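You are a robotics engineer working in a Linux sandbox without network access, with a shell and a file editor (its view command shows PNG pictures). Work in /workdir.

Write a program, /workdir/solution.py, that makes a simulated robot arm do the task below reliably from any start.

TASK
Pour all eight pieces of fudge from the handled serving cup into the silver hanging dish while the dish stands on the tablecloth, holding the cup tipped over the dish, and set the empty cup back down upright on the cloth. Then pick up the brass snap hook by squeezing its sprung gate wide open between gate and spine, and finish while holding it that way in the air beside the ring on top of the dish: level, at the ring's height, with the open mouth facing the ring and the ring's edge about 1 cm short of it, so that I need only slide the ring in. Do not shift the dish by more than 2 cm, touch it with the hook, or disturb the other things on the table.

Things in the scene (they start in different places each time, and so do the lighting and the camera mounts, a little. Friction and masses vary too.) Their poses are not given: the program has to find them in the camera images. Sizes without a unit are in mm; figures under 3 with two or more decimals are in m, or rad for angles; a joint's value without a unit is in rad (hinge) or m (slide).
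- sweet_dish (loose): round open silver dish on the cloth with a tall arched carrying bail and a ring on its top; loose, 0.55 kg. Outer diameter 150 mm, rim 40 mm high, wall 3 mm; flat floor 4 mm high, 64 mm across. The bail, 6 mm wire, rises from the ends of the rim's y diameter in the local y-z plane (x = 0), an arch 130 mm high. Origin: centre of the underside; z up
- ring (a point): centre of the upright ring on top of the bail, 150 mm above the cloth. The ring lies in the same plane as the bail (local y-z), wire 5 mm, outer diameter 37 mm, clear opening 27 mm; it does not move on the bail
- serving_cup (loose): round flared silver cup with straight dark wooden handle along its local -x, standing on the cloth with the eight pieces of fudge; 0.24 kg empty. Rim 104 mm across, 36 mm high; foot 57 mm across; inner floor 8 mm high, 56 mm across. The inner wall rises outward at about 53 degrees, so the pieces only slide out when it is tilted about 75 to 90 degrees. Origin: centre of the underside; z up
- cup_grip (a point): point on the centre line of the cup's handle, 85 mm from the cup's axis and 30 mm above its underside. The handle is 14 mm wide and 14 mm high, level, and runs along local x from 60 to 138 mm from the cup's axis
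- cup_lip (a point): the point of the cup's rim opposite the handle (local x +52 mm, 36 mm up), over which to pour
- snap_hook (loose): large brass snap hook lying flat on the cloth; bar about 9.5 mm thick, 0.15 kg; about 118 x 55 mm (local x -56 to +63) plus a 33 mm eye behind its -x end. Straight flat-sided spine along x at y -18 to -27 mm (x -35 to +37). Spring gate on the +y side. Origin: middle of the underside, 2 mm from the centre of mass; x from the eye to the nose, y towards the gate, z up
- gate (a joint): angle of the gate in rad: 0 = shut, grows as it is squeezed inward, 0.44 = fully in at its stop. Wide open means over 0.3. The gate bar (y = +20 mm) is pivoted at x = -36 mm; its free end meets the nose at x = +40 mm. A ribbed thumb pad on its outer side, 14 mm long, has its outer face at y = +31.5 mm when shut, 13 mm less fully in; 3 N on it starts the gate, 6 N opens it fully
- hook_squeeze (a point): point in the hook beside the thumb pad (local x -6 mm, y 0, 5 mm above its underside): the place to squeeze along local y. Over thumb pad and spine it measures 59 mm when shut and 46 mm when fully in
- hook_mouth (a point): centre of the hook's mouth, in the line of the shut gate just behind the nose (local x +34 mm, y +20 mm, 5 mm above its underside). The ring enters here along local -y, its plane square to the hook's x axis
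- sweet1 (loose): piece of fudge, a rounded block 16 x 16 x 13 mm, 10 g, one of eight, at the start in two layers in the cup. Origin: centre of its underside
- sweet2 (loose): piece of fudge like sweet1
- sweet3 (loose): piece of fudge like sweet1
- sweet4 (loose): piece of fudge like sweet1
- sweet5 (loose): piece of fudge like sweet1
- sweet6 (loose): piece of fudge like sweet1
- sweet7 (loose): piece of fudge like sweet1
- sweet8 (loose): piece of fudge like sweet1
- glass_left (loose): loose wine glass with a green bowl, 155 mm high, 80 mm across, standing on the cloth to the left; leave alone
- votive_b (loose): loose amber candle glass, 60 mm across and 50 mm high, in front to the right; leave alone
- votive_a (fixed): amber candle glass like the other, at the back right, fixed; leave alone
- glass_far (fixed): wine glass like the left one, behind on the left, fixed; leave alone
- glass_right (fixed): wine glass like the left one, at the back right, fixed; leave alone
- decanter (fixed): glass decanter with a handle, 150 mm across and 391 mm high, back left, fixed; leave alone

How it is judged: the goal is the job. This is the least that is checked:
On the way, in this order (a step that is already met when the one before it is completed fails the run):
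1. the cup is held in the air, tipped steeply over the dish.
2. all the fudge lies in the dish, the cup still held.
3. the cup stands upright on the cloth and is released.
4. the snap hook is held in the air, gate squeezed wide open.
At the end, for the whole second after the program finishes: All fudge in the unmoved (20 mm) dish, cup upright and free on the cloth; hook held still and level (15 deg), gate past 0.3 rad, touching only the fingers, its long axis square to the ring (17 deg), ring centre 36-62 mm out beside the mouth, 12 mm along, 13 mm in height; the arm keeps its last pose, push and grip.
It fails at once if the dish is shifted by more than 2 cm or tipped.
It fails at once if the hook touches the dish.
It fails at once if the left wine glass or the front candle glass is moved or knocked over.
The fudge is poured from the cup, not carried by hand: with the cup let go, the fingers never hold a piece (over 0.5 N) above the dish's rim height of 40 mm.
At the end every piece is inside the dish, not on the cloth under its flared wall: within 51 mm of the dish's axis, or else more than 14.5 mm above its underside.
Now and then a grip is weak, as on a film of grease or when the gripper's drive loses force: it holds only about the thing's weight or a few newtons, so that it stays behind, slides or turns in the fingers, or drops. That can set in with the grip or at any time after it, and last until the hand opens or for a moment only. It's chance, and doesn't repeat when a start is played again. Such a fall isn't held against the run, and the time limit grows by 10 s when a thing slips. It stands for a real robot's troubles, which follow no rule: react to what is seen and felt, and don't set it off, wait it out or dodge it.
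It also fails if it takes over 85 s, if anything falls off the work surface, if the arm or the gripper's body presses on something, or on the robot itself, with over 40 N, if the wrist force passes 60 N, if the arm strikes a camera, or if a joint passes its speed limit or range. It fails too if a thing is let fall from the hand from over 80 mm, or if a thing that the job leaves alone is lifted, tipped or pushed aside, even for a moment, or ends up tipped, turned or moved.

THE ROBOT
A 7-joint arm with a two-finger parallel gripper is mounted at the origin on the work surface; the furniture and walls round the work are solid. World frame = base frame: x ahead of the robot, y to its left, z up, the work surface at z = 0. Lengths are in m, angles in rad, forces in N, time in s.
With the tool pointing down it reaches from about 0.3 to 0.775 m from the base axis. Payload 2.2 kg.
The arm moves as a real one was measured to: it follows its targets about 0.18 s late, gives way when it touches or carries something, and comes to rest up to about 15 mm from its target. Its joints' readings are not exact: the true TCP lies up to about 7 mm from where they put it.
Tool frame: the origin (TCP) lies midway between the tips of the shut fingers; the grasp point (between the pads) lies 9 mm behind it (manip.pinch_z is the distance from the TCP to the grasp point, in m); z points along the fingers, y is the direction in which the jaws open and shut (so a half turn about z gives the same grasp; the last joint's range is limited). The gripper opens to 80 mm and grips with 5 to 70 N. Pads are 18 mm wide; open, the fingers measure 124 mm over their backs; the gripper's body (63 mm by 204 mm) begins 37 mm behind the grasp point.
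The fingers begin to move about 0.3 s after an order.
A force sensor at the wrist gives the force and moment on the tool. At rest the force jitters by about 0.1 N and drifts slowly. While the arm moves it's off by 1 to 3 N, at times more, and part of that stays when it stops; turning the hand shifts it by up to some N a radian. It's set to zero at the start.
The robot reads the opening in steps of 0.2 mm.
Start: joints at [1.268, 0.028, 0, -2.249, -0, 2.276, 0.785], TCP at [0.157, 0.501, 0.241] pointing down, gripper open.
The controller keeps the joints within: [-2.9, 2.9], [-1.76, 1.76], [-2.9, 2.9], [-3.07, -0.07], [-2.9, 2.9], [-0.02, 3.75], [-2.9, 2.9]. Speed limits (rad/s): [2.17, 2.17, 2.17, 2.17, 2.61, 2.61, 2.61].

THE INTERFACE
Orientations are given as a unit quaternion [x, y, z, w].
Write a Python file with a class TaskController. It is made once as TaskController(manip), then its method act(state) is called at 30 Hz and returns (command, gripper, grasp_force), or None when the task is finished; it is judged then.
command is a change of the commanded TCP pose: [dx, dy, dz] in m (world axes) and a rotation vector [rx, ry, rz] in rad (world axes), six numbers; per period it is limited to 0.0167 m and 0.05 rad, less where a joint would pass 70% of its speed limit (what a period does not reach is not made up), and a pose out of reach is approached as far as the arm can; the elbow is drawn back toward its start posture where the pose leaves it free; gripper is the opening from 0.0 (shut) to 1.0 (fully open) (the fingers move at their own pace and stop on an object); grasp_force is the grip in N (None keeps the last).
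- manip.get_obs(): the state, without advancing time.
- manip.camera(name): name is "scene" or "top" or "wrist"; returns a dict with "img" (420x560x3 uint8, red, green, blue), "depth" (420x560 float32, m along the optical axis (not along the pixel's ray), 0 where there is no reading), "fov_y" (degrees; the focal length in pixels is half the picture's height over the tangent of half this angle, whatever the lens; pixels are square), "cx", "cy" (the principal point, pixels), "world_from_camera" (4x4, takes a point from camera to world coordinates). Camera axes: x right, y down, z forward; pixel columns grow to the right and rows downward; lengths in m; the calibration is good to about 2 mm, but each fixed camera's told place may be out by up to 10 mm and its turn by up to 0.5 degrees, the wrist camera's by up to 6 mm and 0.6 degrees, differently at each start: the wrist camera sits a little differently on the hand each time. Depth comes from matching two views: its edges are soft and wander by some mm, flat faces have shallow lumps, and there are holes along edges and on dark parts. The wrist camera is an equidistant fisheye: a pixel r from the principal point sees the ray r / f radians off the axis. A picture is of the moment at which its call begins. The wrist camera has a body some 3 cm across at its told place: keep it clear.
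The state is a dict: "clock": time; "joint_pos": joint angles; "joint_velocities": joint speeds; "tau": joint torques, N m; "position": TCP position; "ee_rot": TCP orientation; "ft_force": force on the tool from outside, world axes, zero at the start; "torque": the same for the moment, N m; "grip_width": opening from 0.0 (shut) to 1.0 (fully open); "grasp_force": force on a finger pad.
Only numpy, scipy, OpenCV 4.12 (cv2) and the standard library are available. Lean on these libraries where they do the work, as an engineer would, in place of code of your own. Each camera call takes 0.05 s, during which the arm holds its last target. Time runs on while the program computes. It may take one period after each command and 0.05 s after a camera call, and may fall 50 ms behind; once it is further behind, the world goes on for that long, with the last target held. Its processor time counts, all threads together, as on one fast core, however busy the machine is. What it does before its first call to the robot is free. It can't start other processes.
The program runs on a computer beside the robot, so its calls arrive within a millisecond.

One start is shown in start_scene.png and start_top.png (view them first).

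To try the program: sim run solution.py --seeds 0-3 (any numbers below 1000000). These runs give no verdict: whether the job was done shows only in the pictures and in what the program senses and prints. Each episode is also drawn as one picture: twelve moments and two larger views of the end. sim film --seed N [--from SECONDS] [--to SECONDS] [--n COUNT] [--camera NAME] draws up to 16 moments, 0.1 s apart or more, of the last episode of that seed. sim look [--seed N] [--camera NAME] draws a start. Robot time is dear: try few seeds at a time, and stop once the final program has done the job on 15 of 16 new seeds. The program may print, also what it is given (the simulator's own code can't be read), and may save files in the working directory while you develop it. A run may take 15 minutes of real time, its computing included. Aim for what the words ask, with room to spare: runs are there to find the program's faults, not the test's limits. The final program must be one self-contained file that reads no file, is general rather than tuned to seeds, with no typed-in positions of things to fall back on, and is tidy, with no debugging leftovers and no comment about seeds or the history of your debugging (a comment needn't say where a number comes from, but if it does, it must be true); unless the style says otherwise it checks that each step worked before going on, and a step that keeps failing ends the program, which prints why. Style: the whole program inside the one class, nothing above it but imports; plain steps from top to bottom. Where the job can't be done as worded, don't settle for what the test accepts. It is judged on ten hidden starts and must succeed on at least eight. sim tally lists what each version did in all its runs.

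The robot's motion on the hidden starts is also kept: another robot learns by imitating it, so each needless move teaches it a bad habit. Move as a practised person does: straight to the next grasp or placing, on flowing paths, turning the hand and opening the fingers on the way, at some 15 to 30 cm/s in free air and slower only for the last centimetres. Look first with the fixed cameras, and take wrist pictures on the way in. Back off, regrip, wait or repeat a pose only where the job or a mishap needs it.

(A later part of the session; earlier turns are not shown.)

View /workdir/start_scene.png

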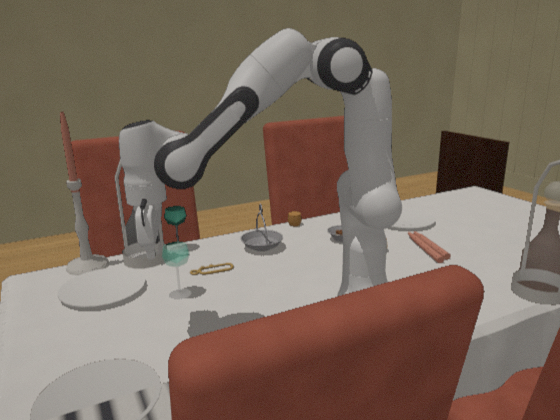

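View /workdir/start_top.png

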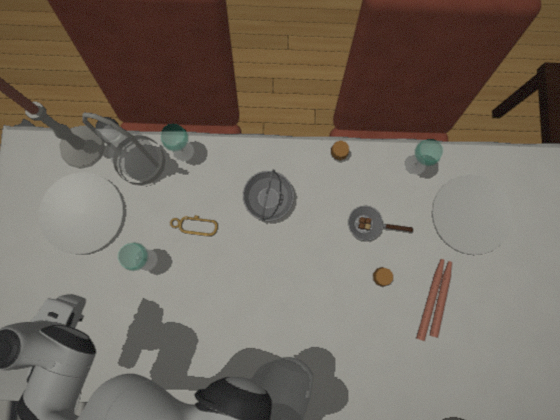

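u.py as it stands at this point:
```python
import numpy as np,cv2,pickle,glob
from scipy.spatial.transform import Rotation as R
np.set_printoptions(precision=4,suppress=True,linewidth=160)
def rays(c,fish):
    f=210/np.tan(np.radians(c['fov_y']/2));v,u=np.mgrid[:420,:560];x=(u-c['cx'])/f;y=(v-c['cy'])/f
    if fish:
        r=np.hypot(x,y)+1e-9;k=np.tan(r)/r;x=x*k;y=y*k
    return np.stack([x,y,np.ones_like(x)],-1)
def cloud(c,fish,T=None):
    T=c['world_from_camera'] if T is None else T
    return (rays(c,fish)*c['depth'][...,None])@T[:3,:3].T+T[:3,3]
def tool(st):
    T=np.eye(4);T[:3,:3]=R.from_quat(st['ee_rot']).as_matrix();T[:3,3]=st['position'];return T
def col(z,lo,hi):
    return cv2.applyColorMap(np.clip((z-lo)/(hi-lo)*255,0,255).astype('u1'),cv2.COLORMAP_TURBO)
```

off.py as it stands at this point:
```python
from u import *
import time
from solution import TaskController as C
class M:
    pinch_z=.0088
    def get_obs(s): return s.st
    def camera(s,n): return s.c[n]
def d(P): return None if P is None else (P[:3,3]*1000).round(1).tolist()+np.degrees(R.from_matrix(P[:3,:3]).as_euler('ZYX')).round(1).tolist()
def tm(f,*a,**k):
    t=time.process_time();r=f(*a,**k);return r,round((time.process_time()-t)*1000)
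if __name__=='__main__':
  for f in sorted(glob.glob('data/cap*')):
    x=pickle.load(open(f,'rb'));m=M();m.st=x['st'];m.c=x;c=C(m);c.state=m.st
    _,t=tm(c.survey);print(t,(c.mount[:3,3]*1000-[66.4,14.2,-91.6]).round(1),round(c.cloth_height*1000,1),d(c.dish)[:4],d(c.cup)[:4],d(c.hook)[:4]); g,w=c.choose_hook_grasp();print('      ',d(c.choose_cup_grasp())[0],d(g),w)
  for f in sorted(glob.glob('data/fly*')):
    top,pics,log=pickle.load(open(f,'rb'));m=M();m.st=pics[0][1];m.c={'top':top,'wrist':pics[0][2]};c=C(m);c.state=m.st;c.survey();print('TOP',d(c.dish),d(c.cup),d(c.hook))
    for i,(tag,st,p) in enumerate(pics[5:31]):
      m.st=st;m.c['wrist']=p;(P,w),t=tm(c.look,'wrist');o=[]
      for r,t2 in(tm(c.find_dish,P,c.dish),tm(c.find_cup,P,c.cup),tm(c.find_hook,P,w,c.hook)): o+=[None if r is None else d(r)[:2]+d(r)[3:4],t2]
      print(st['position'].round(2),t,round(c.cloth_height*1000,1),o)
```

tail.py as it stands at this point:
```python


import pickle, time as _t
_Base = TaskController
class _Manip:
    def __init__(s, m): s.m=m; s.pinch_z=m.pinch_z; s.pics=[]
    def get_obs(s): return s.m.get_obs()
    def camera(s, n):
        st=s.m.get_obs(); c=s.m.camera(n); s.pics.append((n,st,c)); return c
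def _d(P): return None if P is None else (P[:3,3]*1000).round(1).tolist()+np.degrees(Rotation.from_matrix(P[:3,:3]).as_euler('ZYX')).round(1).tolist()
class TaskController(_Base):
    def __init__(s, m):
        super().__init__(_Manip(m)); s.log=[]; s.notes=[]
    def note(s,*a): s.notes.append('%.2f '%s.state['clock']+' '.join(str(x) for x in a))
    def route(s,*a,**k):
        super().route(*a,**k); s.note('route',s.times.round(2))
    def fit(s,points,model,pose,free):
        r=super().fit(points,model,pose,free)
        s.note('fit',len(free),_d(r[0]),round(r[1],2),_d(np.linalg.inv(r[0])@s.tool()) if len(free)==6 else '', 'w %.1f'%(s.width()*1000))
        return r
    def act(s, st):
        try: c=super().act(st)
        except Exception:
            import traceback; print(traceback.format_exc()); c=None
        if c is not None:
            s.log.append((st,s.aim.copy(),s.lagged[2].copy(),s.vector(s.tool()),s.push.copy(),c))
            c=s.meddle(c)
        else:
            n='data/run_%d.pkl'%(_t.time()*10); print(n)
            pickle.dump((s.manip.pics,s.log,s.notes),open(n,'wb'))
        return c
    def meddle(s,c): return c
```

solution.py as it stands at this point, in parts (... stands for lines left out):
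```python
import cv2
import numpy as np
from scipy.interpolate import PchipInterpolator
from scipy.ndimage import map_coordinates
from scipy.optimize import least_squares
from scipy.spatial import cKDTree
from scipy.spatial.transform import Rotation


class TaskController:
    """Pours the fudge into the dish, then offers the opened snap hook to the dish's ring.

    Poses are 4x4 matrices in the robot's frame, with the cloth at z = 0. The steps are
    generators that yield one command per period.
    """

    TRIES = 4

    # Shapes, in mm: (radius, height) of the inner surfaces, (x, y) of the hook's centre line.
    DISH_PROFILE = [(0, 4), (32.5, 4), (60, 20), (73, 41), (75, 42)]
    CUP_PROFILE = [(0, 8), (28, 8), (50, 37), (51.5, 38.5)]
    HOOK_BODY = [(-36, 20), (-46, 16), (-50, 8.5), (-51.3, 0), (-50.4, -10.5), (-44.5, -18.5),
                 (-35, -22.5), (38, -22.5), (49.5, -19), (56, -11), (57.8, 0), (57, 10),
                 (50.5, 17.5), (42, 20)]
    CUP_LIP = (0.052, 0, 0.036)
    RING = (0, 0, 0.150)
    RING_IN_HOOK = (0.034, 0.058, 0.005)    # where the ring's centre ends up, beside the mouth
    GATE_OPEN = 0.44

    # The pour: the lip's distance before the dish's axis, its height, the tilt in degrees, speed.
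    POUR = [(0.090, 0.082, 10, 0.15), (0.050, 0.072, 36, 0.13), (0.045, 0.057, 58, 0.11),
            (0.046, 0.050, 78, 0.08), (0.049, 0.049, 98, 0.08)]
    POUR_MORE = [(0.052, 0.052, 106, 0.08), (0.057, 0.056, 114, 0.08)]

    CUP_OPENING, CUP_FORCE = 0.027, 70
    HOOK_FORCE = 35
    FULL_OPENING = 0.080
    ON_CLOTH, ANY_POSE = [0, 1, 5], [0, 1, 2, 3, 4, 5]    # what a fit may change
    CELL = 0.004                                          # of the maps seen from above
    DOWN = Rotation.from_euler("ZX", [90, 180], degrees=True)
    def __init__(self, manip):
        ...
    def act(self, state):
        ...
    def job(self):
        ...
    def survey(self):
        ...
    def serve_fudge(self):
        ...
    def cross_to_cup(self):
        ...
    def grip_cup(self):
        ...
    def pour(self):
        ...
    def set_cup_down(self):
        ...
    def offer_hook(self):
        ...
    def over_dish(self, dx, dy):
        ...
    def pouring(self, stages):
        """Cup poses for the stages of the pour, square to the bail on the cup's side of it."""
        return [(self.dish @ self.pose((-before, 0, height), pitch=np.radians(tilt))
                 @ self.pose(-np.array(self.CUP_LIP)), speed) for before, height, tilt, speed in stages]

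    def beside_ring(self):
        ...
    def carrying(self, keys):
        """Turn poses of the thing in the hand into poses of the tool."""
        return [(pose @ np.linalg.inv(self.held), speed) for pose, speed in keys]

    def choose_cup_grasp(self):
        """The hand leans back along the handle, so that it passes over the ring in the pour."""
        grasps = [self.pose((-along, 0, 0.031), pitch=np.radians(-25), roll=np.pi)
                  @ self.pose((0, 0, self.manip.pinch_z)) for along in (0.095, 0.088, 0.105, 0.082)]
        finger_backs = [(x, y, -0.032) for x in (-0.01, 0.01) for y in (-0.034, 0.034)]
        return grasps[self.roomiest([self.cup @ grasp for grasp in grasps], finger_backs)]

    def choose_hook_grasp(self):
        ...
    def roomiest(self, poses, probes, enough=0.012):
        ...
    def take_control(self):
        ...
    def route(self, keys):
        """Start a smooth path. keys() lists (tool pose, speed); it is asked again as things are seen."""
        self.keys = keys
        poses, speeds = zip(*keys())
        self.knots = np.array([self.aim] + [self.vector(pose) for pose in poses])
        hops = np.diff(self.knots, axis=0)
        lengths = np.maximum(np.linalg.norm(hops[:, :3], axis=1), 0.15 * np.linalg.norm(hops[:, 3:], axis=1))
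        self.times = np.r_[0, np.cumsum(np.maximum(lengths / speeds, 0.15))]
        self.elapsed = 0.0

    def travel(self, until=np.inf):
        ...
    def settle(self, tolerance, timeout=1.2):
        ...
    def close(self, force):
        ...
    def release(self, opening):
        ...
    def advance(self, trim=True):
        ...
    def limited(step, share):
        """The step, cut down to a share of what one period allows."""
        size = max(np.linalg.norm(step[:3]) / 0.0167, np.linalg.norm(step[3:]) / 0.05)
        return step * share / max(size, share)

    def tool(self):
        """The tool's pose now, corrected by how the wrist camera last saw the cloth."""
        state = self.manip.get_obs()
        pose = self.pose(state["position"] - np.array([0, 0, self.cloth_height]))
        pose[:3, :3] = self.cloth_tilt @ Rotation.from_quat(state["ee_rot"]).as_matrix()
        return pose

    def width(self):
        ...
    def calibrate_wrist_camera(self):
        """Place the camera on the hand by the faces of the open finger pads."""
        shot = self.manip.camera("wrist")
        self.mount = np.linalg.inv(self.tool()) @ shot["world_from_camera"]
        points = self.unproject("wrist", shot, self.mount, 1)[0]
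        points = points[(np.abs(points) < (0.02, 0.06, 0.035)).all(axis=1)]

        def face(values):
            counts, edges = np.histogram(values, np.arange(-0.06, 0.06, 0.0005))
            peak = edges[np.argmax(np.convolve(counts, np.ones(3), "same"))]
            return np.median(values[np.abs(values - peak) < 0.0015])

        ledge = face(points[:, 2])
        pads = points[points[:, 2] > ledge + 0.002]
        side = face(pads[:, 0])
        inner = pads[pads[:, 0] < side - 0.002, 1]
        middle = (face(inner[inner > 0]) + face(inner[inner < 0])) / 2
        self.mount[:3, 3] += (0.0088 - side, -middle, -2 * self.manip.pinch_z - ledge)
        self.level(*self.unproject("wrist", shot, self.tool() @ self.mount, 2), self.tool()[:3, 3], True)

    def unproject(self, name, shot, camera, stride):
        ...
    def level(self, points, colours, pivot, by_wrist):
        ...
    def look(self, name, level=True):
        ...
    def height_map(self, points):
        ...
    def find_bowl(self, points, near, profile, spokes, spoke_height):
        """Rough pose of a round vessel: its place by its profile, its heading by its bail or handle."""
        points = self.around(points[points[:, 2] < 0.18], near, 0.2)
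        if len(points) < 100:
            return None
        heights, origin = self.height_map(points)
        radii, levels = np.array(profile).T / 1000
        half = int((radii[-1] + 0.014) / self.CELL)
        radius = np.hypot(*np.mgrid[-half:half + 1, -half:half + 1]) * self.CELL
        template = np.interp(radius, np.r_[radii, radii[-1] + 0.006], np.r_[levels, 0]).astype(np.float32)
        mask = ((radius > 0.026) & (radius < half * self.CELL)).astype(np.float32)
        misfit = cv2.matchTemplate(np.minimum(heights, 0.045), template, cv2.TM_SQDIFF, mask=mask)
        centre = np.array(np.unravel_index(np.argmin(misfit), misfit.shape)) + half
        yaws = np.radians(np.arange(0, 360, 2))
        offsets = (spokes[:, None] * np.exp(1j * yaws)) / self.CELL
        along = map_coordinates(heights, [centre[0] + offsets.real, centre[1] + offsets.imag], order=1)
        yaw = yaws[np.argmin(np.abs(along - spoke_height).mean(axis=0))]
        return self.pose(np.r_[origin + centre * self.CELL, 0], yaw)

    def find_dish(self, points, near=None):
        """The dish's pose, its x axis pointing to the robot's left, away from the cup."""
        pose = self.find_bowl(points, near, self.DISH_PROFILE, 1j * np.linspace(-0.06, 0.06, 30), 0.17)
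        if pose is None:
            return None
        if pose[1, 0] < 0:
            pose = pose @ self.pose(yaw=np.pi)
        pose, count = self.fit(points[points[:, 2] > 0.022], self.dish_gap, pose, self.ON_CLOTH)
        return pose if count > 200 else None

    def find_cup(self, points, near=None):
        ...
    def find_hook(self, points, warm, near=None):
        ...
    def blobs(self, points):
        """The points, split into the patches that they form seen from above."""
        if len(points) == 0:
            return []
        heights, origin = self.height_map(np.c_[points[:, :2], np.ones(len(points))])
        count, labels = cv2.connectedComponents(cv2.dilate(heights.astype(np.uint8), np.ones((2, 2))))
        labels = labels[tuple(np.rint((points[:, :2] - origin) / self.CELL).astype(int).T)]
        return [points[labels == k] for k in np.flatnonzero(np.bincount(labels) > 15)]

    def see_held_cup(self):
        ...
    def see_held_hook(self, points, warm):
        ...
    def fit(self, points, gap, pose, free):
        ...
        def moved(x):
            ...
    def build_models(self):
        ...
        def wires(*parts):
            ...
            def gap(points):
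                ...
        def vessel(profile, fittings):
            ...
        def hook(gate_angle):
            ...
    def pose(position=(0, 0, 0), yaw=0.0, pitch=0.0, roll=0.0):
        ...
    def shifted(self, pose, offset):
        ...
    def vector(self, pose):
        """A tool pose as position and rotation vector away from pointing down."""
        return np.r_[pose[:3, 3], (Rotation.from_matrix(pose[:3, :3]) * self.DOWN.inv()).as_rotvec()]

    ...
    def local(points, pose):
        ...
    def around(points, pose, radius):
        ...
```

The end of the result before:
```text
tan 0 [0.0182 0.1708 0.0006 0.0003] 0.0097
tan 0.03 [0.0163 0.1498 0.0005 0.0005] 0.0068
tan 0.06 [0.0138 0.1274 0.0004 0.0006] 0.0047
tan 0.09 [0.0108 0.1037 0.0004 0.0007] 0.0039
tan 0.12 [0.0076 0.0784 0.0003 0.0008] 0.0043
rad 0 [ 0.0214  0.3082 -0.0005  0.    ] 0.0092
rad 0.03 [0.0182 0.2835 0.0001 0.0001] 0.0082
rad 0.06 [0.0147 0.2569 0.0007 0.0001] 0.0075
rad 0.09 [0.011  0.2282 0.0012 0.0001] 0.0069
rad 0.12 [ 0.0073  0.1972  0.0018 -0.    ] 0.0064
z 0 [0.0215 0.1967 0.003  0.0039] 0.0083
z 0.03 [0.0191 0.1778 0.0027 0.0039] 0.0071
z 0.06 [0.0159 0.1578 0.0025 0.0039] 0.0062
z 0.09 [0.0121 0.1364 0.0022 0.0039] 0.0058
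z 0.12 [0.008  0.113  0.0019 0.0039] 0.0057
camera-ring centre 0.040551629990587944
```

```bash
cd /workdir; cat > solution.py <<'E'
import cv2
import numpy as np
from scipy.interpolate import PchipInterpolator
from scipy.ndimage import map_coordinates
from scipy.optimize import least_squares
from scipy.spatial import cKDTree
from scipy.spatial.transform import Rotation


class TaskController:
    """Pours the fudge into the dish, then offers the opened snap hook to the dish's ring.

    Poses are 4x4 matrices in the robot's frame, with the cloth at z = 0. The steps are
    generators that yield one command per period; those that can fail return whether they worked.
    """

    TRIES = 4

    # Shapes, in mm: (radius, height) of the inner surfaces, (x, y) of the hook's centre line.
    DISH_PROFILE = [(0, 4), (32.5, 4), (60, 20), (73, 41), (75, 42)]
    CUP_PROFILE = [(0, 8), (28, 8), (50, 37), (51.5, 38.5)]
    HOOK_BODY = [(-36, 20), (-46, 16), (-50, 8.5), (-51.3, 0), (-50.4, -10.5), (-44.5, -18.5),
                 (-35, -22.5), (38, -22.5), (49.5, -19), (56, -11), (57.8, 0), (57, 10),
                 (50.5, 17.5), (42, 20)]
    CUP_LIP = np.array([0.052, 0, 0.036])
    RING = np.array([0, 0, 0.150])
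    RING_IN_HOOK = np.array([0.034, 0.058, 0.005])    # the ring's centre at the end: beside the mouth

    # The pour: the lip's distance before the dish's axis, its height, the tilt in degrees, speed.
    POUR = [(0.090, 0.082, 10, 0.16), (0.050, 0.072, 36, 0.14), (0.045, 0.059, 58, 0.11),
            (0.046, 0.054, 78, 0.08), (0.049, 0.052, 97, 0.08)]
    STEEPER = [(0.058, 0.060, 112, 0.06)]

    FULL_OPENING, CUP_OPENING = 0.080, 0.027
    CUP_FORCE, HOOK_FORCE = 70, 30
    CUP_HELD, HOOK_HELD = (0.010, 0.020), (0.042, 0.049)    # finger gaps of a good grip

    ON_CLOTH, ANY_POSE = [0, 1, 5], [0, 1, 2, 3, 4, 5]      # what a fit may change
    CELL = 0.004                                            # of the maps seen from above
    DOWN = Rotation.from_euler("ZX", [90, 180], degrees=True)

    def __init__(self, manip):
        self.manip = manip
        self.state = None
        self.rays = {}
        self.cloth_tilt, self.cloth_height = np.eye(3), 0.0
        self.opening, self.force = self.FULL_OPENING, self.CUP_FORCE
        self.build_models()
        self.steps = self.job()

    def act(self, state):
        self.state = state
        try:
            return next(self.steps, None)
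        except RuntimeError as why:
            print(f"Stopped at {state['clock']:.1f} s: {why}.")
            return None

    # ---------------------------------------------------------------- the job

    def job(self):
        self.survey()
        yield from self.cross_to_cup()

        emptied = False
        for attempt in range(self.TRIES):
            if attempt:
                yield from self.return_to_cup()
            if not (yield from self.grip_cup()):
                continue
            if not emptied:
                emptied = yield from self.pour(self.POUR + (self.STEEPER if self.fudge_stuck else []))
            if (yield from self.set_cup_down()) and emptied:
                break
        else:
            raise RuntimeError("the cup could not be " + ("stood on the cloth" if emptied else "emptied"))

        yield from self.cross_to_hook()
        for attempt in range(self.TRIES):
            if attempt:
                yield from self.return_to_hook()
            if not (yield from self.grip_hook()):
                continue
            if (yield from self.offer_hook()):
                return
            yield from self.set_hook_down()
        raise RuntimeError("the hook could not be held open beside the ring")

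    def survey(self):
        """Find the wrist camera's true place on the hand, and everything on the table from above."""
        self.calibrate_wrist_camera()
        self.look("top")
        self.dish = self.need(self.find_dish(), "the dish")
        self.cup = self.need(self.find_cup(), "the cup")
        self.hook = self.need(self.find_hook(), "the hook")
        tall = self.points[self.points[:, 2] > 0.033]
        self.obstacles = tall[self.cup_model["gap"](self.local(tall, self.cup)) > 0.018]
        self.fudge_stuck = False
        self.take_control()

    # ---------------------------------------------------------------- the cup

    def cross_to_cup(self):
        """Swing over to the cup, with wrist pictures of the dish and of the cup on the way."""
        self.choose_cup_grasp()
        self.route(lambda: [
            (self.pointing_down(self.dish[:3, 3] + (-0.11, 0.08, 0.22)), 0.24),
            (self.shifted(self.cup @ self.grasp, 0.05 * self.cup[:3, 0] + (0, 0, 0.14)), 0.26),
            *self.down_to_cup()])
        yield from self.travel(until=1.3)
        self.look("wrist")
        seen = self.need(self.find_dish(near=self.dish), "the dish")
        top_camera_error = seen[:3, 3] - self.dish[:3, 3]
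        self.dish = seen
        self.cup = self.shifted(self.cup, top_camera_error)
        self.hook = self.shifted(self.hook, top_camera_error)
        self.obstacles += top_camera_error
        self.opening = self.CUP_OPENING
        yield from self.travel(until=2.6)
        self.look("wrist")
        self.cup = self.need(self.refine(self.cup_model, self.cup, self.ON_CLOTH), "the cup")
        self.cup_place = self.cup

    def down_to_cup(self):
        return [(self.shifted(self.cup @ self.grasp, (0, 0, 0.03)), 0.17), (self.cup @ self.grasp, 0.055)]

    def choose_cup_grasp(self):
        """The hand leans back along the handle, so that it passes over the ring in the pour."""
        grasps = [self.pose((-along, 0, 0.031), pitch=np.radians(-25), roll=np.pi)
                  @ self.pose((0, 0, self.manip.pinch_z)) for along in (0.095, 0.105, 0.088, 0.115)]
        finger_backs = [(x, y, -0.032) for x in (-0.01, 0.01) for y in (-0.034, 0.034)]
        self.grasp = grasps[self.roomiest([self.cup @ grasp for grasp in grasps], finger_backs, 0.01)]

    def grip_cup(self):
        if not (yield from self.grip(self.CUP_FORCE, self.CUP_HELD)):
            return self.mishap("the fingers missed the cup's handle")
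        self.held = np.linalg.inv(self.grasp)
        return True

    def pour(self, stages):
        """Carry the cup to the dish, tip it and right it again. True if it is then seen empty."""
        lift = 0.022 if self.clear_of_dish(self.cup) else 0.06
        self.route(lambda: self.carrying([(self.shifted(self.cup, (0, 0, lift)), 0.07)] + self.pouring(stages)))
        if not (yield from self.travel(until=2, watch=self.cup_is_firm)):
            return self.mishap("the cup slipped on the way to the dish")
        # Over the dish the fudge is already sliding, so a cup that turns in the fingers is followed.
        if not (yield from self.travel(watch=self.cup_is_held)):
            return self.mishap("the cup fell during the pour")
        yield from self.settle(0.004, timeout=0.35)

        back = [(*stage[:3], 0.19) for stage in stages[-2::-1]]
        self.route(lambda: self.carrying(self.pouring(back)) + self.down_to_cloth(self.cup_place, self.cup_model))
        if not (yield from self.travel(until=len(back), watch=self.cup_is_held)) or not self.see_held_cup():
            return self.mishap("the cup fell after the pour")
        x, y, z = self.local(self.points[self.warm], self.seen_from @ self.held).T
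        self.fudge_stuck = np.count_nonzero((np.hypot(x, y) < 0.042) & (z > 0.012) & (z < 0.045)) > 40
        return self.mishap("fudge stayed in the cup") if self.fudge_stuck else True

    def pouring(self, stages):
        """Cup poses for the stages of the pour, square to the bail on the cup's side of it."""
        return [(self.dish @ self.pose((-before, -0.005, height), pitch=np.radians(tilt))
                 @ self.pose(-self.CUP_LIP), speed) for before, height, tilt, speed in stages]

    def set_cup_down(self):
        """Finish the way back, or lower a cup that slipped, and let go. True if it stands on the cloth."""
        if self.troubled and self.cup_in_hand:
            here = self.flattened(self.tool() @ self.held)
            places = [here, self.cup_place] if self.clear_of_dish(here) else [self.cup_place]
            self.cup_place = places[self.roomiest(places, self.cup_model["outline"], 0.025)]
            exits = [] if self.clear_of_dish(here) else self.POUR[:1]
            self.route(lambda: self.carrying(self.pouring(exits)) + self.down_to_cloth(self.cup_place, self.cup_model))
        if self.cup_in_hand:
            yield from self.travel(until=len(self.times) - 2, watch=self.cup_is_held)
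        if self.cup_in_hand:
            yield from self.touch_down()
        self.cup = self.tool() @ self.held
        yield from self.release(self.CUP_OPENING)
        self.look("wrist")
        cup = self.refine(self.cup_model, self.cup, self.ANY_POSE, share=0.4)
        if cup is None or self.tilt(cup) > 5 or cup[2, 3] > 0.003 or not self.clear_of_dish(cup):
            return self.mishap("the cup is not seen standing on the cloth")
        self.cup = cup
        return True

    def return_to_cup(self):
        """After a mishap: rise for a view of the cup, wherever it lies, and start down to its handle."""
        self.opening = self.CUP_OPENING
        start = self.tool()
        view = self.flattened(self.cup)
        height = 0.13 if self.clear_of_dish(view) else 0.2
        self.route(lambda: [(self.shifted(start, (0, 0, 0.035)), 0.1),
                            (self.shifted(view @ self.grasp, (0, 0, height) - 0.02 * view[:3, 0]), 0.2)])
        yield from self.travel()
        self.look("wrist")
        self.cup = self.need(self.find_fallen_cup(), "the cup")
        if self.tilt(self.cup) > 75:
            raise RuntimeError("the cup has overturned")
        self.choose_cup_grasp()
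        self.route(self.down_to_cup)

    def cup_is_held(self):
        if self.width() < self.CUP_HELD[0] - 0.004:
            self.cup_in_hand = False
        elif self.time > self.seen_at + 0.45:
            self.see_held_cup()
        return self.cup_in_hand

    def cup_is_firm(self):
        return self.cup_is_held() and not self.slipped()

    def see_held_cup(self):
        self.look("wrist", level=False)
        self.cup_in_hand = self.see_held(self.cup_model, self.points, 0.4)
        return self.cup_in_hand

    def clear_of_dish(self, cup):
        return np.linalg.norm(cup[:2, 3] - self.dish[:2, 3]) > 0.135

    # ---------------------------------------------------------------- the hook

    def cross_to_hook(self):
        """Swing over to the hook, checking the dish and the cloth round it on the way."""
        self.choose_hook_grasp()
        start = self.tool()
        self.route(lambda: [
            (self.shifted(start, (0, 0, 0.04)), 0.11),
            (self.pointing_down(self.dish[:3, 3] + (-0.07, -0.05, 0.22)), 0.25),
            (self.shifted(self.hook @ self.grasp, 2 * self.way + (0, 0, 0.14)), 0.25),
            *self.down_to_hook()])
        yield from self.travel(until=1.4)
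        self.opening = self.FULL_OPENING
        yield from self.travel(until=2.3)
        self.look("wrist")
        self.check_dish()
        yield from self.travel(until=3.9)
        self.look("wrist")
        self.hook = self.need(self.refine(self.hook_model, self.hook, self.ON_CLOTH), "the hook")

    def check_dish(self):
        dish = self.need(self.refine(self.dish_model, self.dish, self.ON_CLOTH), "the dish")
        if np.linalg.norm(dish[:3, 3] - self.dish[:3, 3]) > 0.02:
            raise RuntimeError("the dish has been shifted")
        self.dish = dish
        for blob in self.blobs(self.around(self.points[self.warm], dish, 0.22)):
            centre, top = blob[:, :2].mean(axis=0), np.percentile(blob[:, 2], 90)
            if (0.0115 < top < 0.019 and len(blob) > 30 and np.ptp(blob[:, :2], axis=0).max() < 0.045
                    and np.linalg.norm(centre - dish[:2, 3]) > 0.075):
                raise RuntimeError("fudge has spilled on the cloth, and it may not be carried by hand")

    def down_to_hook(self):
        grasp = self.hook @ self.grasp
        return [(self.shifted(grasp, self.way + (0, 0, 0.06)), 0.2),
                (self.shifted(grasp, (0, 0, 0.015)), 0.11), (grasp, 0.04)]

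    def choose_hook_grasp(self):
        """The grasp, and the sideways part of the way in and out, that clear the wine glasses."""
        hand_ends = [(x, y, z) for x in (-0.018, 0.018) for y in (-0.103, 0.103) for z in (-0.07, -0.108)]
        grasps = [self.pose((-0.0075, side, 0.011 + 0.006 * lean), np.pi, -lean, np.pi)
                  @ self.pose((0, 0, self.manip.pinch_z)) for lean in (0, 0.2) for side in (0.002, -0.003)]
        self.grasp = grasps[self.roomiest([self.hook @ grasp for grasp in grasps], hand_ends, 0.012)]
        ways = [self.hook[:3, :3] @ (0.03, side, 0) for side in (0, -0.025, 0.025)]
        passing = [self.shifted(self.hook @ self.grasp, way) for way in ways]
        self.way = ways[self.roomiest(passing, hand_ends, 0.035)]

    def grip_hook(self):
        if not (yield from self.grip(self.HOOK_FORCE, self.HOOK_HELD)):
            return self.mishap("the gate did not open in the fingers")
        # As the gate goes in, the hook moves across until its spine lies on the finger pad.
        self.grasp[1, 3] = -0.027 + self.width() / 2
        self.held = np.linalg.inv(self.grasp)
        return True

    def offer_hook(self):
        """Carry the hook up beside the ring, and trim its pose on pictures showing both."""
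        lift = self.tool()
        self.route(lambda: [
            (self.shifted(lift, 0.35 * self.way + (0, 0, 0.015)), 0.06),
            (self.shifted(lift, 1.2 * self.way + (0, 0, 0.06)), 0.16),
            *self.carrying([(self.beside_ring() @ self.pose((-0.055, -0.012, -0.003)), 0.2),
                            (self.beside_ring(), 0.08)])])
        if not (yield from self.travel(until=3.4, watch=self.hook_is_firm)):
            return self.mishap("the hook slipped on the way to the ring")
        for _ in range(8):
            if not self.see_hook_and_ring() or self.slipped():
                return self.mishap("the hook slipped beside the ring")
            offset = np.linalg.inv(self.beside_ring()) @ self.seen_from @ self.held
            if (np.abs(offset[:3, 3]) < (0.004, 0.0012, 0.004)).all() and self.turn(offset) < 4 and self.still():
                return True
            if not (yield from self.travel(watch=self.gate_is_open)):
                return self.mishap("the gate closed beside the ring")
            yield from self.come_to_rest()
        return self.mishap("the hook does not come to rest beside the ring")

    def beside_ring(self):
        return self.dish @ self.pose(self.RING, np.pi) @ self.pose(-self.RING_IN_HOOK)

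    def come_to_rest(self):
        """Hold the last key until the tool is there, most exactly along the jaws, and has stopped."""
        deadline = self.time + 1.5
        while self.time < deadline and self.gate_is_open():
            there = (np.abs(self.local(self.keys()[-1][0][:3, 3], self.tool())) < (0.003, 0.0007, 0.003)).all()
            yield self.advance(trim=not there)
            if there and self.still():
                return

    def set_hook_down(self):
        """After a slip: lay the hook back where it came from, if it is still in the fingers, and let go."""
        if self.width() > 0.03:
            start, lying = self.tool(), self.hook @ self.grasp
            clear = self.shifted(lying, 2 * self.way + (0, 0, start[2, 3] - lying[2, 3]))
            self.route(lambda: [(clear, 0.2)] * bool(start[2, 3] > 0.1)
                       + self.down_to_cloth(self.hook, self.hook_model))
            yield from self.travel(until=len(self.times) - 2, watch=lambda: self.width() > 0.03)
        if self.width() > 0.03:
            yield from self.touch_down()
        yield from self.release(self.FULL_OPENING)

    def return_to_hook(self):
        """After a mishap: rise for a view of the hook, wherever it lies, and start down to it."""
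        yield from self.release(self.FULL_OPENING)
        start = self.tool()
        view = self.pointing_down((start[:3, 3] + self.hook[:3, 3] + 2 * self.way) / 2 * (1, 1, 0) + (0, 0, 0.16))
        self.route(lambda: [(self.shifted(start, 0.35 * self.way + (0, 0, 0.02)), 0.08), (view, 0.2)])
        yield from self.travel()
        self.look("wrist")
        self.hook = self.need(self.find_hook(), "the hook, lying flat,")
        self.choose_hook_grasp()
        self.route(self.down_to_hook)
        yield from self.travel(until=1)
        self.look("wrist")
        self.hook = self.need(self.refine(self.hook_model, self.hook, self.ON_CLOTH), "the hook")

    def gate_is_open(self):
        return self.HOOK_HELD[0] < self.width() < self.HOOK_HELD[1]

    def hook_is_firm(self):
        if self.gate_is_open() and self.time > self.seen_at + 0.5:
            self.look("wrist", level=False)
            return self.see_held(self.open_hook_model, self.points[self.warm], 0.35) and not self.slipped()
        return self.gate_is_open()

    def see_hook_and_ring(self):
        self.look("wrist")
        dish = self.refine(self.dish_model, self.dish, self.ON_CLOTH, share=0.25)
        if dish is not None:
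            self.dish = dish
        return self.gate_is_open() and self.see_held(self.open_hook_model, self.points[self.warm], 0.35)

    # ---------------------------------------------------------------- gripping and carrying

    def grip(self, force, good_gap):
        """Finish the route and close the fingers. True if they stop at the gap of a good grip."""
        if not (yield from self.travel(watch=self.unhindered(10))):
            return False
        yield from self.settle(0.003)
        self.opening, self.force = 0.0, force
        deadline, gaps = self.time + 1.5, []
        while self.time < deadline:
            yield self.advance(trim=self.state["grasp_force"] < 1)
            gaps.append(self.width())
            if gaps[-1] < good_gap[1] and len(gaps) > 3 and np.ptp(gaps[-3:]) < 0.0005:
                break
        self.troubled, self.cup_in_hand, self.seen_at = False, True, self.time
        return good_gap[0] < self.width() < good_gap[1]

    def release(self, opening):
        self.opening = opening
        deadline = self.time + 1.2
        while self.time < deadline and self.width() < opening - 0.005:
            yield self.advance(trim=False)

    def carrying(self, keys):
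        """Turn poses of the thing in the hand into poses of the tool."""
        return [(pose @ np.linalg.inv(self.held), speed) for pose, speed in keys]

    def down_to_cloth(self, place, model):
        """Keys for putting the held thing at a place; one that hangs askew comes in higher."""
        tool = place @ (self.grasp if self.slipped() else np.linalg.inv(self.held))
        thing = tool @ self.held
        lowest = (model["outline"] @ thing[2, :3] + thing[2, 3]).min()
        return [(self.shifted(tool, (0, 0, 0.018 - min(lowest, 0))), 0.16), (tool, 0.045)]

    def touch_down(self):
        if (yield from self.travel(watch=self.unhindered(7))):
            yield from self.settle(0.0015, timeout=0.4)
        else:
            here = self.tool()
            self.route(lambda: [(here, 0.1)])

    def unhindered(self, limit):
        """A watch that fails when something pushes the tool up harder than it does now."""
        before = self.state["ft_force"][2]
        return lambda: self.state["ft_force"][2] - before < limit

    def slipped(self):
        change = self.grasp @ self.held
        return self.turn(change) > 10 or np.linalg.norm(np.linalg.inv(self.held)[:3, 3] - self.grasp[:3, 3]) > 0.009

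    def mishap(self, what):
        print(f"At {self.state['clock']:.1f} s {what}.")
        self.troubled = True
        return False

    def roomiest(self, poses, probes, enough):
        """Index of the first pose that leaves its probe points enough room, else of the best."""
        room = []
        for pose in poses:
            nearby = self.around(self.obstacles, pose, 0.2)
            room.append(min(
                np.linalg.norm(nearby[nearby[:, 2] > probe[2] - 0.012, :2] - probe[:2], axis=1).min(initial=enough)
                for probe in np.array(probes) @ pose[:3, :3].T + pose[:3, 3]))
        return int(np.argmax(room))

    # ---------------------------------------------------------------- moving

    def take_control(self):
        self.aim = self.vector(self.tool())
        self.sent = self.aim.copy()
        self.lagged = np.tile(self.aim, (3, 1))
        self.error, self.push = np.zeros(6), np.zeros(6)
        self.time = self.manip.get_obs()["clock"]

    def route(self, keys):
        """Start a smooth path. keys() lists (tool pose, speed); it is asked again as things are seen."""
        self.keys = keys
        poses, speeds = zip(*keys())
        self.knots = np.array([self.aim] + [self.vector(pose) for pose in poses])
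        hops = np.diff(self.knots, axis=0)
        lengths = np.maximum(np.linalg.norm(hops[:, :3], axis=1), 0.15 * np.linalg.norm(hops[:, 3:], axis=1))
        self.times = np.r_[0, np.cumsum(np.maximum(lengths / speeds, 0.15))]
        self.elapsed = 0.0

    def travel(self, until=np.inf, watch=lambda: True):
        """Follow the route up to a key (counted from 1, fractions allowed). False if the watch fails."""
        while self.elapsed < np.interp(until, np.arange(len(self.times)), self.times):
            yield self.advance()
            if not watch():
                return False
        return True

    def settle(self, tolerance, timeout=1.2):
        deadline = self.time + timeout
        while self.time < deadline and np.linalg.norm(self.tool()[:3, 3] - self.keys()[-1][0][:3, 3]) > tolerance:
            yield self.advance()

    def advance(self, trim=True):
        """One period along the route, with PID feedback against the arm's friction and sag."""
        dt, self.time = np.clip(self.state["clock"] - self.time, 1 / 30, 0.1), self.state["clock"]

        # The arm is compared with where its normal lag would have put it by now.
        expected = self.aim
        for stage in self.lagged:
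            stage += (expected - stage) * (1 - np.exp(-dt / 0.075))
            expected = stage
        error = expected - self.vector(self.tool())
        rate, self.error = (error - self.error) / dt, error
        if trim:
            limit = np.repeat([0.025, 0.12], 3)
            self.push = np.clip(self.push + 3.5 * error * dt, -limit, limit)
        feedback = self.push + 0.4 * error + np.repeat([0.04, 0], 3) * rate

        self.elapsed += dt
        self.knots[1:] += 0.25 * ([self.vector(pose) for pose, _ in self.keys()] - self.knots[1:])
        # Repeating the end knots makes the path start and stop at rest.
        path = PchipInterpolator(np.r_[-1, self.times, self.times[-1] + 1],
                                 np.vstack([self.knots[0], self.knots, self.knots[-1]]))
        self.aim = self.aim + self.limited(path(min(self.elapsed, self.times[-1])) - self.aim, 0.85)

        before = self.sent
        self.sent = before + self.limited(self.aim + feedback - before, 0.98)
        turn = Rotation.from_rotvec(self.sent[3:]) * Rotation.from_rotvec(before[3:]).inv()
        return np.r_[self.sent[:3] - before[:3], turn.as_rotvec()], self.opening / self.FULL_OPENING, self.force

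    @staticmethod
    def limited(step, share):
        """The step, cut down to a share of what one period allows."""
        size = max(np.linalg.norm(step[:3]) / 0.0167, np.linalg.norm(step[3:]) / 0.05)
        return step * share / max(size, share)

    def tool(self):
        """The tool's pose now, corrected by how the wrist camera last saw the cloth."""
        state = self.manip.get_obs()
        pose = self.pose(state["position"] - np.array([0, 0, self.cloth_height]))
        pose[:3, :3] = self.cloth_tilt @ Rotation.from_quat(state["ee_rot"]).as_matrix()
        return pose

    def width(self):
        return self.state["grip_width"] * self.FULL_OPENING

    def still(self):
        return np.abs(self.state["joint_velocities"]).max() < 0.012

    # ---------------------------------------------------------------- taking pictures

    def calibrate_wrist_camera(self):
        """Place the camera on the hand by the faces of the open finger pads."""
        tool = self.tool()
        shot = self.manip.camera("wrist")
        self.mount = np.linalg.inv(tool) @ shot["world_from_camera"]
        points = self.unproject("wrist", shot, self.mount, 1)[0]
        points = points[(np.abs(points) < (0.02, 0.06, 0.035)).all(axis=1)]

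        def face(values):
            counts, edges = np.histogram(values, np.arange(-0.06, 0.06, 0.0005))
            peak = edges[np.argmax(np.convolve(counts, np.ones(3), "same"))]
            return np.median(values[np.abs(values - peak) < 0.0015])

        pad_top = face(points[:, 2])
        pads = points[points[:, 2] > pad_top + 0.002]
        pad_side = face(pads[:, 0])
        inner = pads[pads[:, 0] < pad_side - 0.002, 1]
        middle = (face(inner[inner > 0]) + face(inner[inner < 0])) / 2
        self.mount[:3, 3] += (0.0088 - pad_side, -middle, -2 * self.manip.pinch_z - pad_top)
        self.level(*self.unproject("wrist", shot, tool @ self.mount, 2), tool[:3, 3], True)

    def look(self, name, level=True):
        """Keep the points within the arm's reach, and which are warm in colour (brass, fudge, wood)."""
        tool = self.tool()
        shot = self.manip.camera(name)
        by_wrist = name == "wrist"
        camera = tool @ self.mount if by_wrist else shot["world_from_camera"]
        points, colours = self.unproject(name, shot, camera, 2 if by_wrist else 1)
        radius = np.hypot(points[:, 0], points[:, 1])
        keep = (radius > 0.25) & (radius < 0.8) & (points[:, 0] > 0) & (points[:, 2] > -0.03)
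        points, colours, correction = points[keep], colours[keep], np.eye(4)
        if level:
            pivot = tool[:3, 3] if by_wrist else points.mean(axis=0) * (1, 1, 0)
            correction = self.level(points, colours, pivot, by_wrist)
        red, blue = colours[:, 0] / self.white[0], colours[:, 2] / self.white[2]
        self.points = points @ correction[:3, :3].T + correction[:3, 3]
        self.warm = red - blue > 0.14 * (red + blue + 0.05)
        self.seen_from, self.seen_at = correction @ tool, self.state["clock"]

    def unproject(self, name, shot, camera, stride):
        """Points and colours of the pixels that have a sound depth."""
        if name not in self.rays:
            focal = shot["depth"].shape[0] / 2 / np.tan(np.radians(shot["fov_y"]) / 2)
            rows, columns = np.indices(shot["depth"].shape)
            slope = np.dstack([columns - shot["cx"], rows - shot["cy"]]) / focal
            if name == "wrist":
                angle = np.linalg.norm(slope, axis=2, keepdims=True) + 1e-9
                slope *= np.tan(angle) / angle
            self.rays[name] = np.dstack([slope, np.ones_like(rows)])
        depth = shot["depth"][::stride, ::stride]
        smooth = cv2.medianBlur(shot["depth"], 3)[::stride, ::stride]
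        valid = (depth > 0) & (np.abs(depth - smooth) < 0.02 * depth)
        points = self.rays[name][::stride, ::stride][valid] * smooth[valid, None]
        return points @ camera[:3, :3].T + camera[:3, 3], shot["img"][::stride, ::stride][valid]

    def level(self, points, colours, pivot, by_wrist):
        """The turn about the pivot and the lift that bring the cloth to z = 0. Notes its colour too."""
        low = np.flatnonzero(np.abs(points[:, 2]) < 0.025)[::15]
        if len(low) < 100:
            return np.eye(4)
        heights = points[low, 2]
        design = np.c_[points[low, :2] - pivot[:2], np.ones(len(low))]
        misfit = np.abs(heights - np.median(heights))
        for _ in range(5):
            cloth = misfit <= 2 * np.median(misfit)
            plane = np.linalg.lstsq(design[cloth], heights[cloth], rcond=None)[0]
            misfit = np.abs(heights - design @ plane)
        self.white = np.median(colours[low[cloth]], axis=0)
        correction = self.pose(pivot - (0, 0, plane[2]), pitch=plane[0], roll=-plane[1]) @ self.pose(-pivot)
        if by_wrist:
            self.cloth_tilt = correction[:3, :3] @ self.cloth_tilt
            self.cloth_height += plane[2]
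        return correction

    # ---------------------------------------------------------------- finding things in the last picture

    @staticmethod
    def need(pose, what):
        if pose is None:
            raise RuntimeError(f"{what} is not to be seen")
        return pose

    def find_dish(self, near=None):
        """The dish's pose, its x axis pointing to the robot's left, away from the cup."""
        guess = self.find_bowl(near, self.DISH_PROFILE, 1j * np.linspace(-0.06, 0.06, 30), 0.17)
        if near is not None:
            guess[:3, :3] = near[:3, :3]
        elif guess[1, 0] < 0:
            guess = guess @ self.pose(yaw=np.pi)
        return self.refine(self.dish_model, guess, self.ON_CLOTH)

    def find_cup(self, near=None):
        guess = self.find_bowl(near, self.CUP_PROFILE, -np.linspace(0.062, 0.132, 20), 0.037)
        return self.refine(self.cup_model, guess, self.ON_CLOTH, share=0.75)

    def find_bowl(self, near, profile, spokes, spoke_height):
        """Rough pose of a round vessel: its place by its profile, its heading by its bail or handle."""
        heights, origin, _ = self.height_map(self.around(self.points[self.points[:, 2] < 0.18], near, 0.25))
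        radii, levels = np.array(profile).T / 1000
        half = int((radii[-1] + 0.014) / self.CELL)
        radius = np.hypot(*np.mgrid[-half:half + 1, -half:half + 1]) * self.CELL
        template = np.interp(radius, np.r_[radii, radii[-1] + 0.006], np.r_[levels, 0]).astype(np.float32)
        mask = ((radius > 0.026) & (radius < half * self.CELL)).astype(np.float32)
        misfit = cv2.matchTemplate(np.minimum(heights, 0.045), template, cv2.TM_SQDIFF, mask=mask)
        centre = np.array(np.unravel_index(np.argmin(misfit), misfit.shape)) + half
        yaws = np.radians(np.arange(0, 360, 2))
        offsets = spokes[:, None] * np.exp(1j * yaws) / self.CELL
        along = map_coordinates(heights, [centre[0] + offsets.real, centre[1] + offsets.imag], order=1)
        yaw = yaws[np.argmin(np.abs(along - spoke_height).mean(axis=0))]
        return self.pose(np.r_[origin + centre * self.CELL, 0], yaw)

    def find_fallen_cup(self):
        """The cup standing on the cloth, or else leaning anywhere, in the dish for instance."""
        standing = self.find_cup(near=self.cup)
        if standing is not None:
            return standing
        points = self.around(self.points[(self.points[:, 2] > 0.008) & (self.points[:, 2] < 0.17)], self.cup, 0.2)
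        points = points[self.dish_model["gap"](self.local(points, self.dish)) > 0.005]
        blob = max(self.blobs(points), key=len, default=None)
        if blob is None:
            return None
        bowl = np.median(blob, axis=0)
        reach = np.linalg.norm(blob - bowl, axis=1)
        x, y, z = bowl - np.median(blob[reach > np.percentile(reach, 95)], axis=0)
        guesses = [self.pose(bowl, np.arctan2(y, x), np.arctan2(-z, np.hypot(x, y)) - 0.1, roll)
                   @ self.pose((0.008, 0, -0.022)) for roll in (0, -0.5, 0.5)]
        pose, share = max((self.fit(blob, self.cup_model, guess, self.ANY_POSE) for guess in guesses),
                          key=lambda found: found[1])
        return pose if share > 0.5 else None

    def find_hook(self):
        best, best_share = None, 0.7
        for blob in self.blobs(self.points[self.warm & (self.points[:, 2] < 0.02)]):
            centre = blob[:, :2].mean(axis=0)
            axes = np.linalg.svd(blob[:, :2] - centre, full_matrices=False)[2]
            length, width = np.ptp(blob[:, :2] @ axes.T, axis=0)
            if 0.11 < length < 0.17 and 0.045 < width < 0.075:
                for axis in (axes[0], -axes[0]):
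                    guess = self.pose(np.r_[centre + 0.011 * axis, 0], np.arctan2(axis[1], axis[0]))
                    pose, share = self.fit(blob, self.hook_model, guess, self.ON_CLOTH)
                    if share > best_share:
                        best, best_share = pose, share
        return best

    def refine(self, model, guess, free, share=0.55):
        """The pose of a thing that lies near the guess, or None if too little of it is seen there."""
        usable = self.warm if model is self.hook_model else self.points[:, 2] > 0.018
        pose, seen = self.fit(self.points[usable], model, guess, free)
        return pose if seen > share else None

    def see_held(self, model, points, share):
        """Update how the thing lies in the hand, allowing for a swing about the jaws' axis."""
        pinch = self.pose((0, 0, -self.manip.pinch_z))
        for swing in np.radians([0, -18, -36, -55, 18]):
            guess = self.seen_from @ pinch @ self.pose(pitch=swing) @ np.linalg.inv(pinch) @ self.held
            pose, seen = self.fit(points, model, guess, self.ANY_POSE)
            if seen > share:
                self.held = np.linalg.inv(self.seen_from) @ pose
                return True
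        return False

    def fit(self, points, model, pose, free):
        """Fit a model to the points near it. Returns its pose and the share of its marks that are seen."""
        points = self.around(points, pose, 0.16)
        sample = points[::1 + len(points) // 3000]
        scale = np.eye(6)[free] * np.repeat([0.001, 0.02], 3)

        def moved(x):
            step = (x - 1) @ scale
            change = self.pose(step[:3])
            change[:3, :3] = cv2.Rodrigues(step[3:])[0]
            return change

        for reach in (0.016, 0.005):
            near = self.local(sample, pose)
            near = near[model["gap"](near) < reach]
            if len(near) < 30:
                return pose, 0.0
            near = near[::1 + len(near) // 400]
            found = least_squares(lambda x: model["gap"](self.local(near, moved(x))), np.ones(len(free)),
                                  loss="cauchy", f_scale=reach / 4, diff_step=0.05, gtol=None,
                                  ftol=1e-3, max_nfev=8)
            pose = pose @ moved(found.x)
        distances = cKDTree(self.local(points[::1 + len(points) // 8000], pose),
                            balanced_tree=False).query(model["marks"])[0]
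        return pose, np.mean(distances < 0.005)

    def height_map(self, points):
        """The highest point in each cell seen from above, the place of cell (0, 0), the points' cells."""
        origin = points[:, :2].min(axis=0, initial=1) - 25 * self.CELL
        cells = np.rint((points[:, :2] - origin) / self.CELL).astype(int)
        heights = np.zeros(cells.max(axis=0, initial=25) + 26, np.float32)
        np.maximum.at(heights, tuple(cells.T), points[:, 2].astype(np.float32))
        return heights, origin, tuple(cells.T)

    def blobs(self, points):
        """The points, split into the patches that they form seen from above."""
        covered, _, cells = self.height_map(np.c_[points[:, :2], np.ones(len(points))])
        labels = cv2.connectedComponents(cv2.dilate(covered.astype(np.uint8), np.ones((2, 2))))[1][cells]
        return [points[labels == k] for k in np.flatnonzero(np.bincount(labels) > 15)]

    # ---------------------------------------------------------------- models and geometry

    def build_models(self):
        """Each model has, in the thing's own frame: "gap", the distance of points from its surface;
        "marks", points on its upper side; and, if it is carried, "outline", its outermost points."""
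        def wires(*parts):
            lines = []
            for corners, radius in parts:
                corners = np.array(corners, float)
                run = np.r_[0, np.cumsum(np.linalg.norm(np.diff(corners, axis=0), axis=1))]
                steps = np.arange(0, run[-1], 0.4)
                line = np.array([np.interp(steps, run, column) for column in corners.T]).T
                lines.append(np.c_[line, np.full(len(steps), radius)] / 1000)
            lines = np.vstack(lines)
            tree, radii = cKDTree(lines[:, :-1]), np.r_[lines[:, -1], 0]

            def gap(points):
                distance, index = tree.query(points, distance_upper_bound=0.03)
                return np.minimum(distance, 0.03) - radii[index]
            tops = lines[:, :-1].copy()
            tops[:, -1] += lines[:, -1]
            return {"gap": gap, "marks": tops[::20]}

        def circle(radius, height, count=41):
            angles = np.linspace(0, 2 * np.pi, count)
            return np.c_[radius * np.cos(angles), radius * np.sin(angles), np.full(count, height)]

        def vessel(profile, mark, *fittings):
            wall, fittings = wires((profile, 0))["gap"], wires(*fittings)
            return {"gap": lambda p: np.minimum(wall(np.c_[np.hypot(p[:, 0], p[:, 1]), p[:, 2]]), fittings["gap"](p)),
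                    "marks": np.vstack([circle(*mark, 25) / 1000, fittings["marks"]])}

        def hook(gate_angle):
            swing = cv2.Rodrigues(np.array([0, 0, -gate_angle]))[0][:2, :2]
            parts = [(self.HOOK_BODY, 4.75), (circle(12.3, 0)[:, :2] + (-68, 0), 3.5),
                     ([(0, 0), (76, 0)] @ swing.T + (-36, 20), 3.5),
                     ([(26, 7), (32, 7)] @ swing.T + (-36, 20), 4.5)]
            model = wires(*[(np.c_[line, np.full(len(line), 4.75)], radius) for line, radius in parts])
            return {**model, "outline": model["marks"] * (1, 1, 0)}

        upright = circle(1, 0)[:, [2, 0, 1]]
        bail = np.vstack([(0, 73, 40), 73 * upright[:21] + (0, 0, 57), (0, -73, 40)])
        self.dish_model = vessel(self.DISH_PROFILE, (68, 33), (bail, 3), (16 * upright + (0, 0, 150), 2.5))
        self.cup_model = vessel(self.CUP_PROFILE, (45, 30.5), ([(-60, 0, 30), (-135, 0, 30)], 7.3))
        self.cup_model["outline"] = np.vstack([circle(28.5, 0, 13), circle(52, 33, 13),
                                               (-100, -30, 23), (-100, 30, 23), (-138, 0, 23)]) / 1000
        self.hook_model, self.open_hook_model = hook(0.0), hook(0.44)

    @staticmethod
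    def pose(position=(0, 0, 0), yaw=0.0, pitch=0.0, roll=0.0):
        pose = np.eye(4)
        pose[:3, 3] = position
        if yaw or pitch or roll:
            pose[:3, :3] = Rotation.from_euler("ZYX", [yaw, pitch, roll]).as_matrix()
        return pose

    def pointing_down(self, position):
        return self.pose(position, np.pi / 2, 0, np.pi)

    def shifted(self, pose, offset):
        return self.pose(offset) @ pose

    def flattened(self, pose):
        """The pose standing on the cloth below, with the same heading."""
        return self.pose((pose[0, 3], pose[1, 3], 0), np.arctan2(-pose[0, 1], pose[1, 1]))

    def vector(self, pose):
        """A tool pose as position and rotation vector away from pointing down."""
        return np.r_[pose[:3, 3], (Rotation.from_matrix(pose[:3, :3]) * self.DOWN.inv()).as_rotvec()]

    @staticmethod
    def tilt(pose):
        return np.degrees(np.arccos(np.clip(pose[2, 2], -1, 1)))

    @staticmethod
    def turn(pose):
        return np.degrees(Rotation.from_matrix(pose[:3, :3]).magnitude())

    @staticmethod
    def local(points, pose):
        return (points - pose[:3, 3]) @ pose[:3, :3]

    @staticmethod
    def around(points, pose, radius):
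        if pose is None:
            return points
        return points[np.hypot(points[:, 0] - pose[0, 3], points[:, 1] - pose[1, 3]) < radius]
E
sed -i "s/_d(np.linalg.inv(r\[0\])@s.tool())/_d(np.linalg.inv(r[0])@s.seen_from)/" tail.py
cat > off.py <<'E'
from u import *
import time
from solution import TaskController as C0
class C(C0):
    def fit(s,*a):
        r=super().fit(*a);s.sh.append(round(float(r[1]),2));return r
class M:
    pinch_z=.0088
    def get_obs(s): return s.st
    def camera(s,n): return s.c[n]
def d(P): return None if P is None else (P[:3,3]*1000).round(1).tolist()+np.degrees(R.from_matrix(P[:3,:3]).as_euler('ZYX')).round(1).tolist()
def tm(f,*a,**k):
    t=time.process_time();r=f(*a,**k);return r,round((time.process_time()-t)*1000)
if __name__=='__main__':
  for f in sorted(glob.glob('data/cap*')):
    x=pickle.load(open(f,'rb'));m=M();m.st=x['st'];m.c=x;c=C(m);c.state=m.st;c.sh=[]
    _,t=tm(c.survey);c.choose_cup_grasp();g=d(c.grasp)[0];c.choose_hook_grasp();print(t,c.sh,d(c.dish)[:4],d(c.cup)[:4],d(c.hook)[:4],g,d(c.grasp)[1:5:3],c.way)
E
OMP_NUM_THREADS=1 OPENBLAS_NUM_THREADS=1 python3 off.py
```

```text
Traceback (most recent call last):
  File "/workdir/off.py", line 17, in <module>
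    _,t=tm(c.survey);c.choose_cup_grasp();g=d(c.grasp)[0];c.choose_hook_grasp();print(t,c.sh,d(c.dish)[:4],d(c.cup)[:4],d(c.hook)[:4],g,d(c.grasp)[1:5:3],c.way)
        ~~^^^^^^^^^^
  File "/workdir/off.py", line 13, in tm
    t=time.process_time();r=f(*a,**k);return r,round((time.process_time()-t)*1000)
                            ~^^^^^^^^
  File "/workdir/solution.py", line 93, in survey
    self.dish = self.need(self.find_dish(), "the dish")
                ~~~~~~~~~^^^^^^^^^^^^^^^^^^^^^^^^^^^^^^
  File "/workdir/solution.py", line 574, in need
    raise RuntimeError(f"{what} is not to be seen")
RuntimeError: the dish is not to be seen
```

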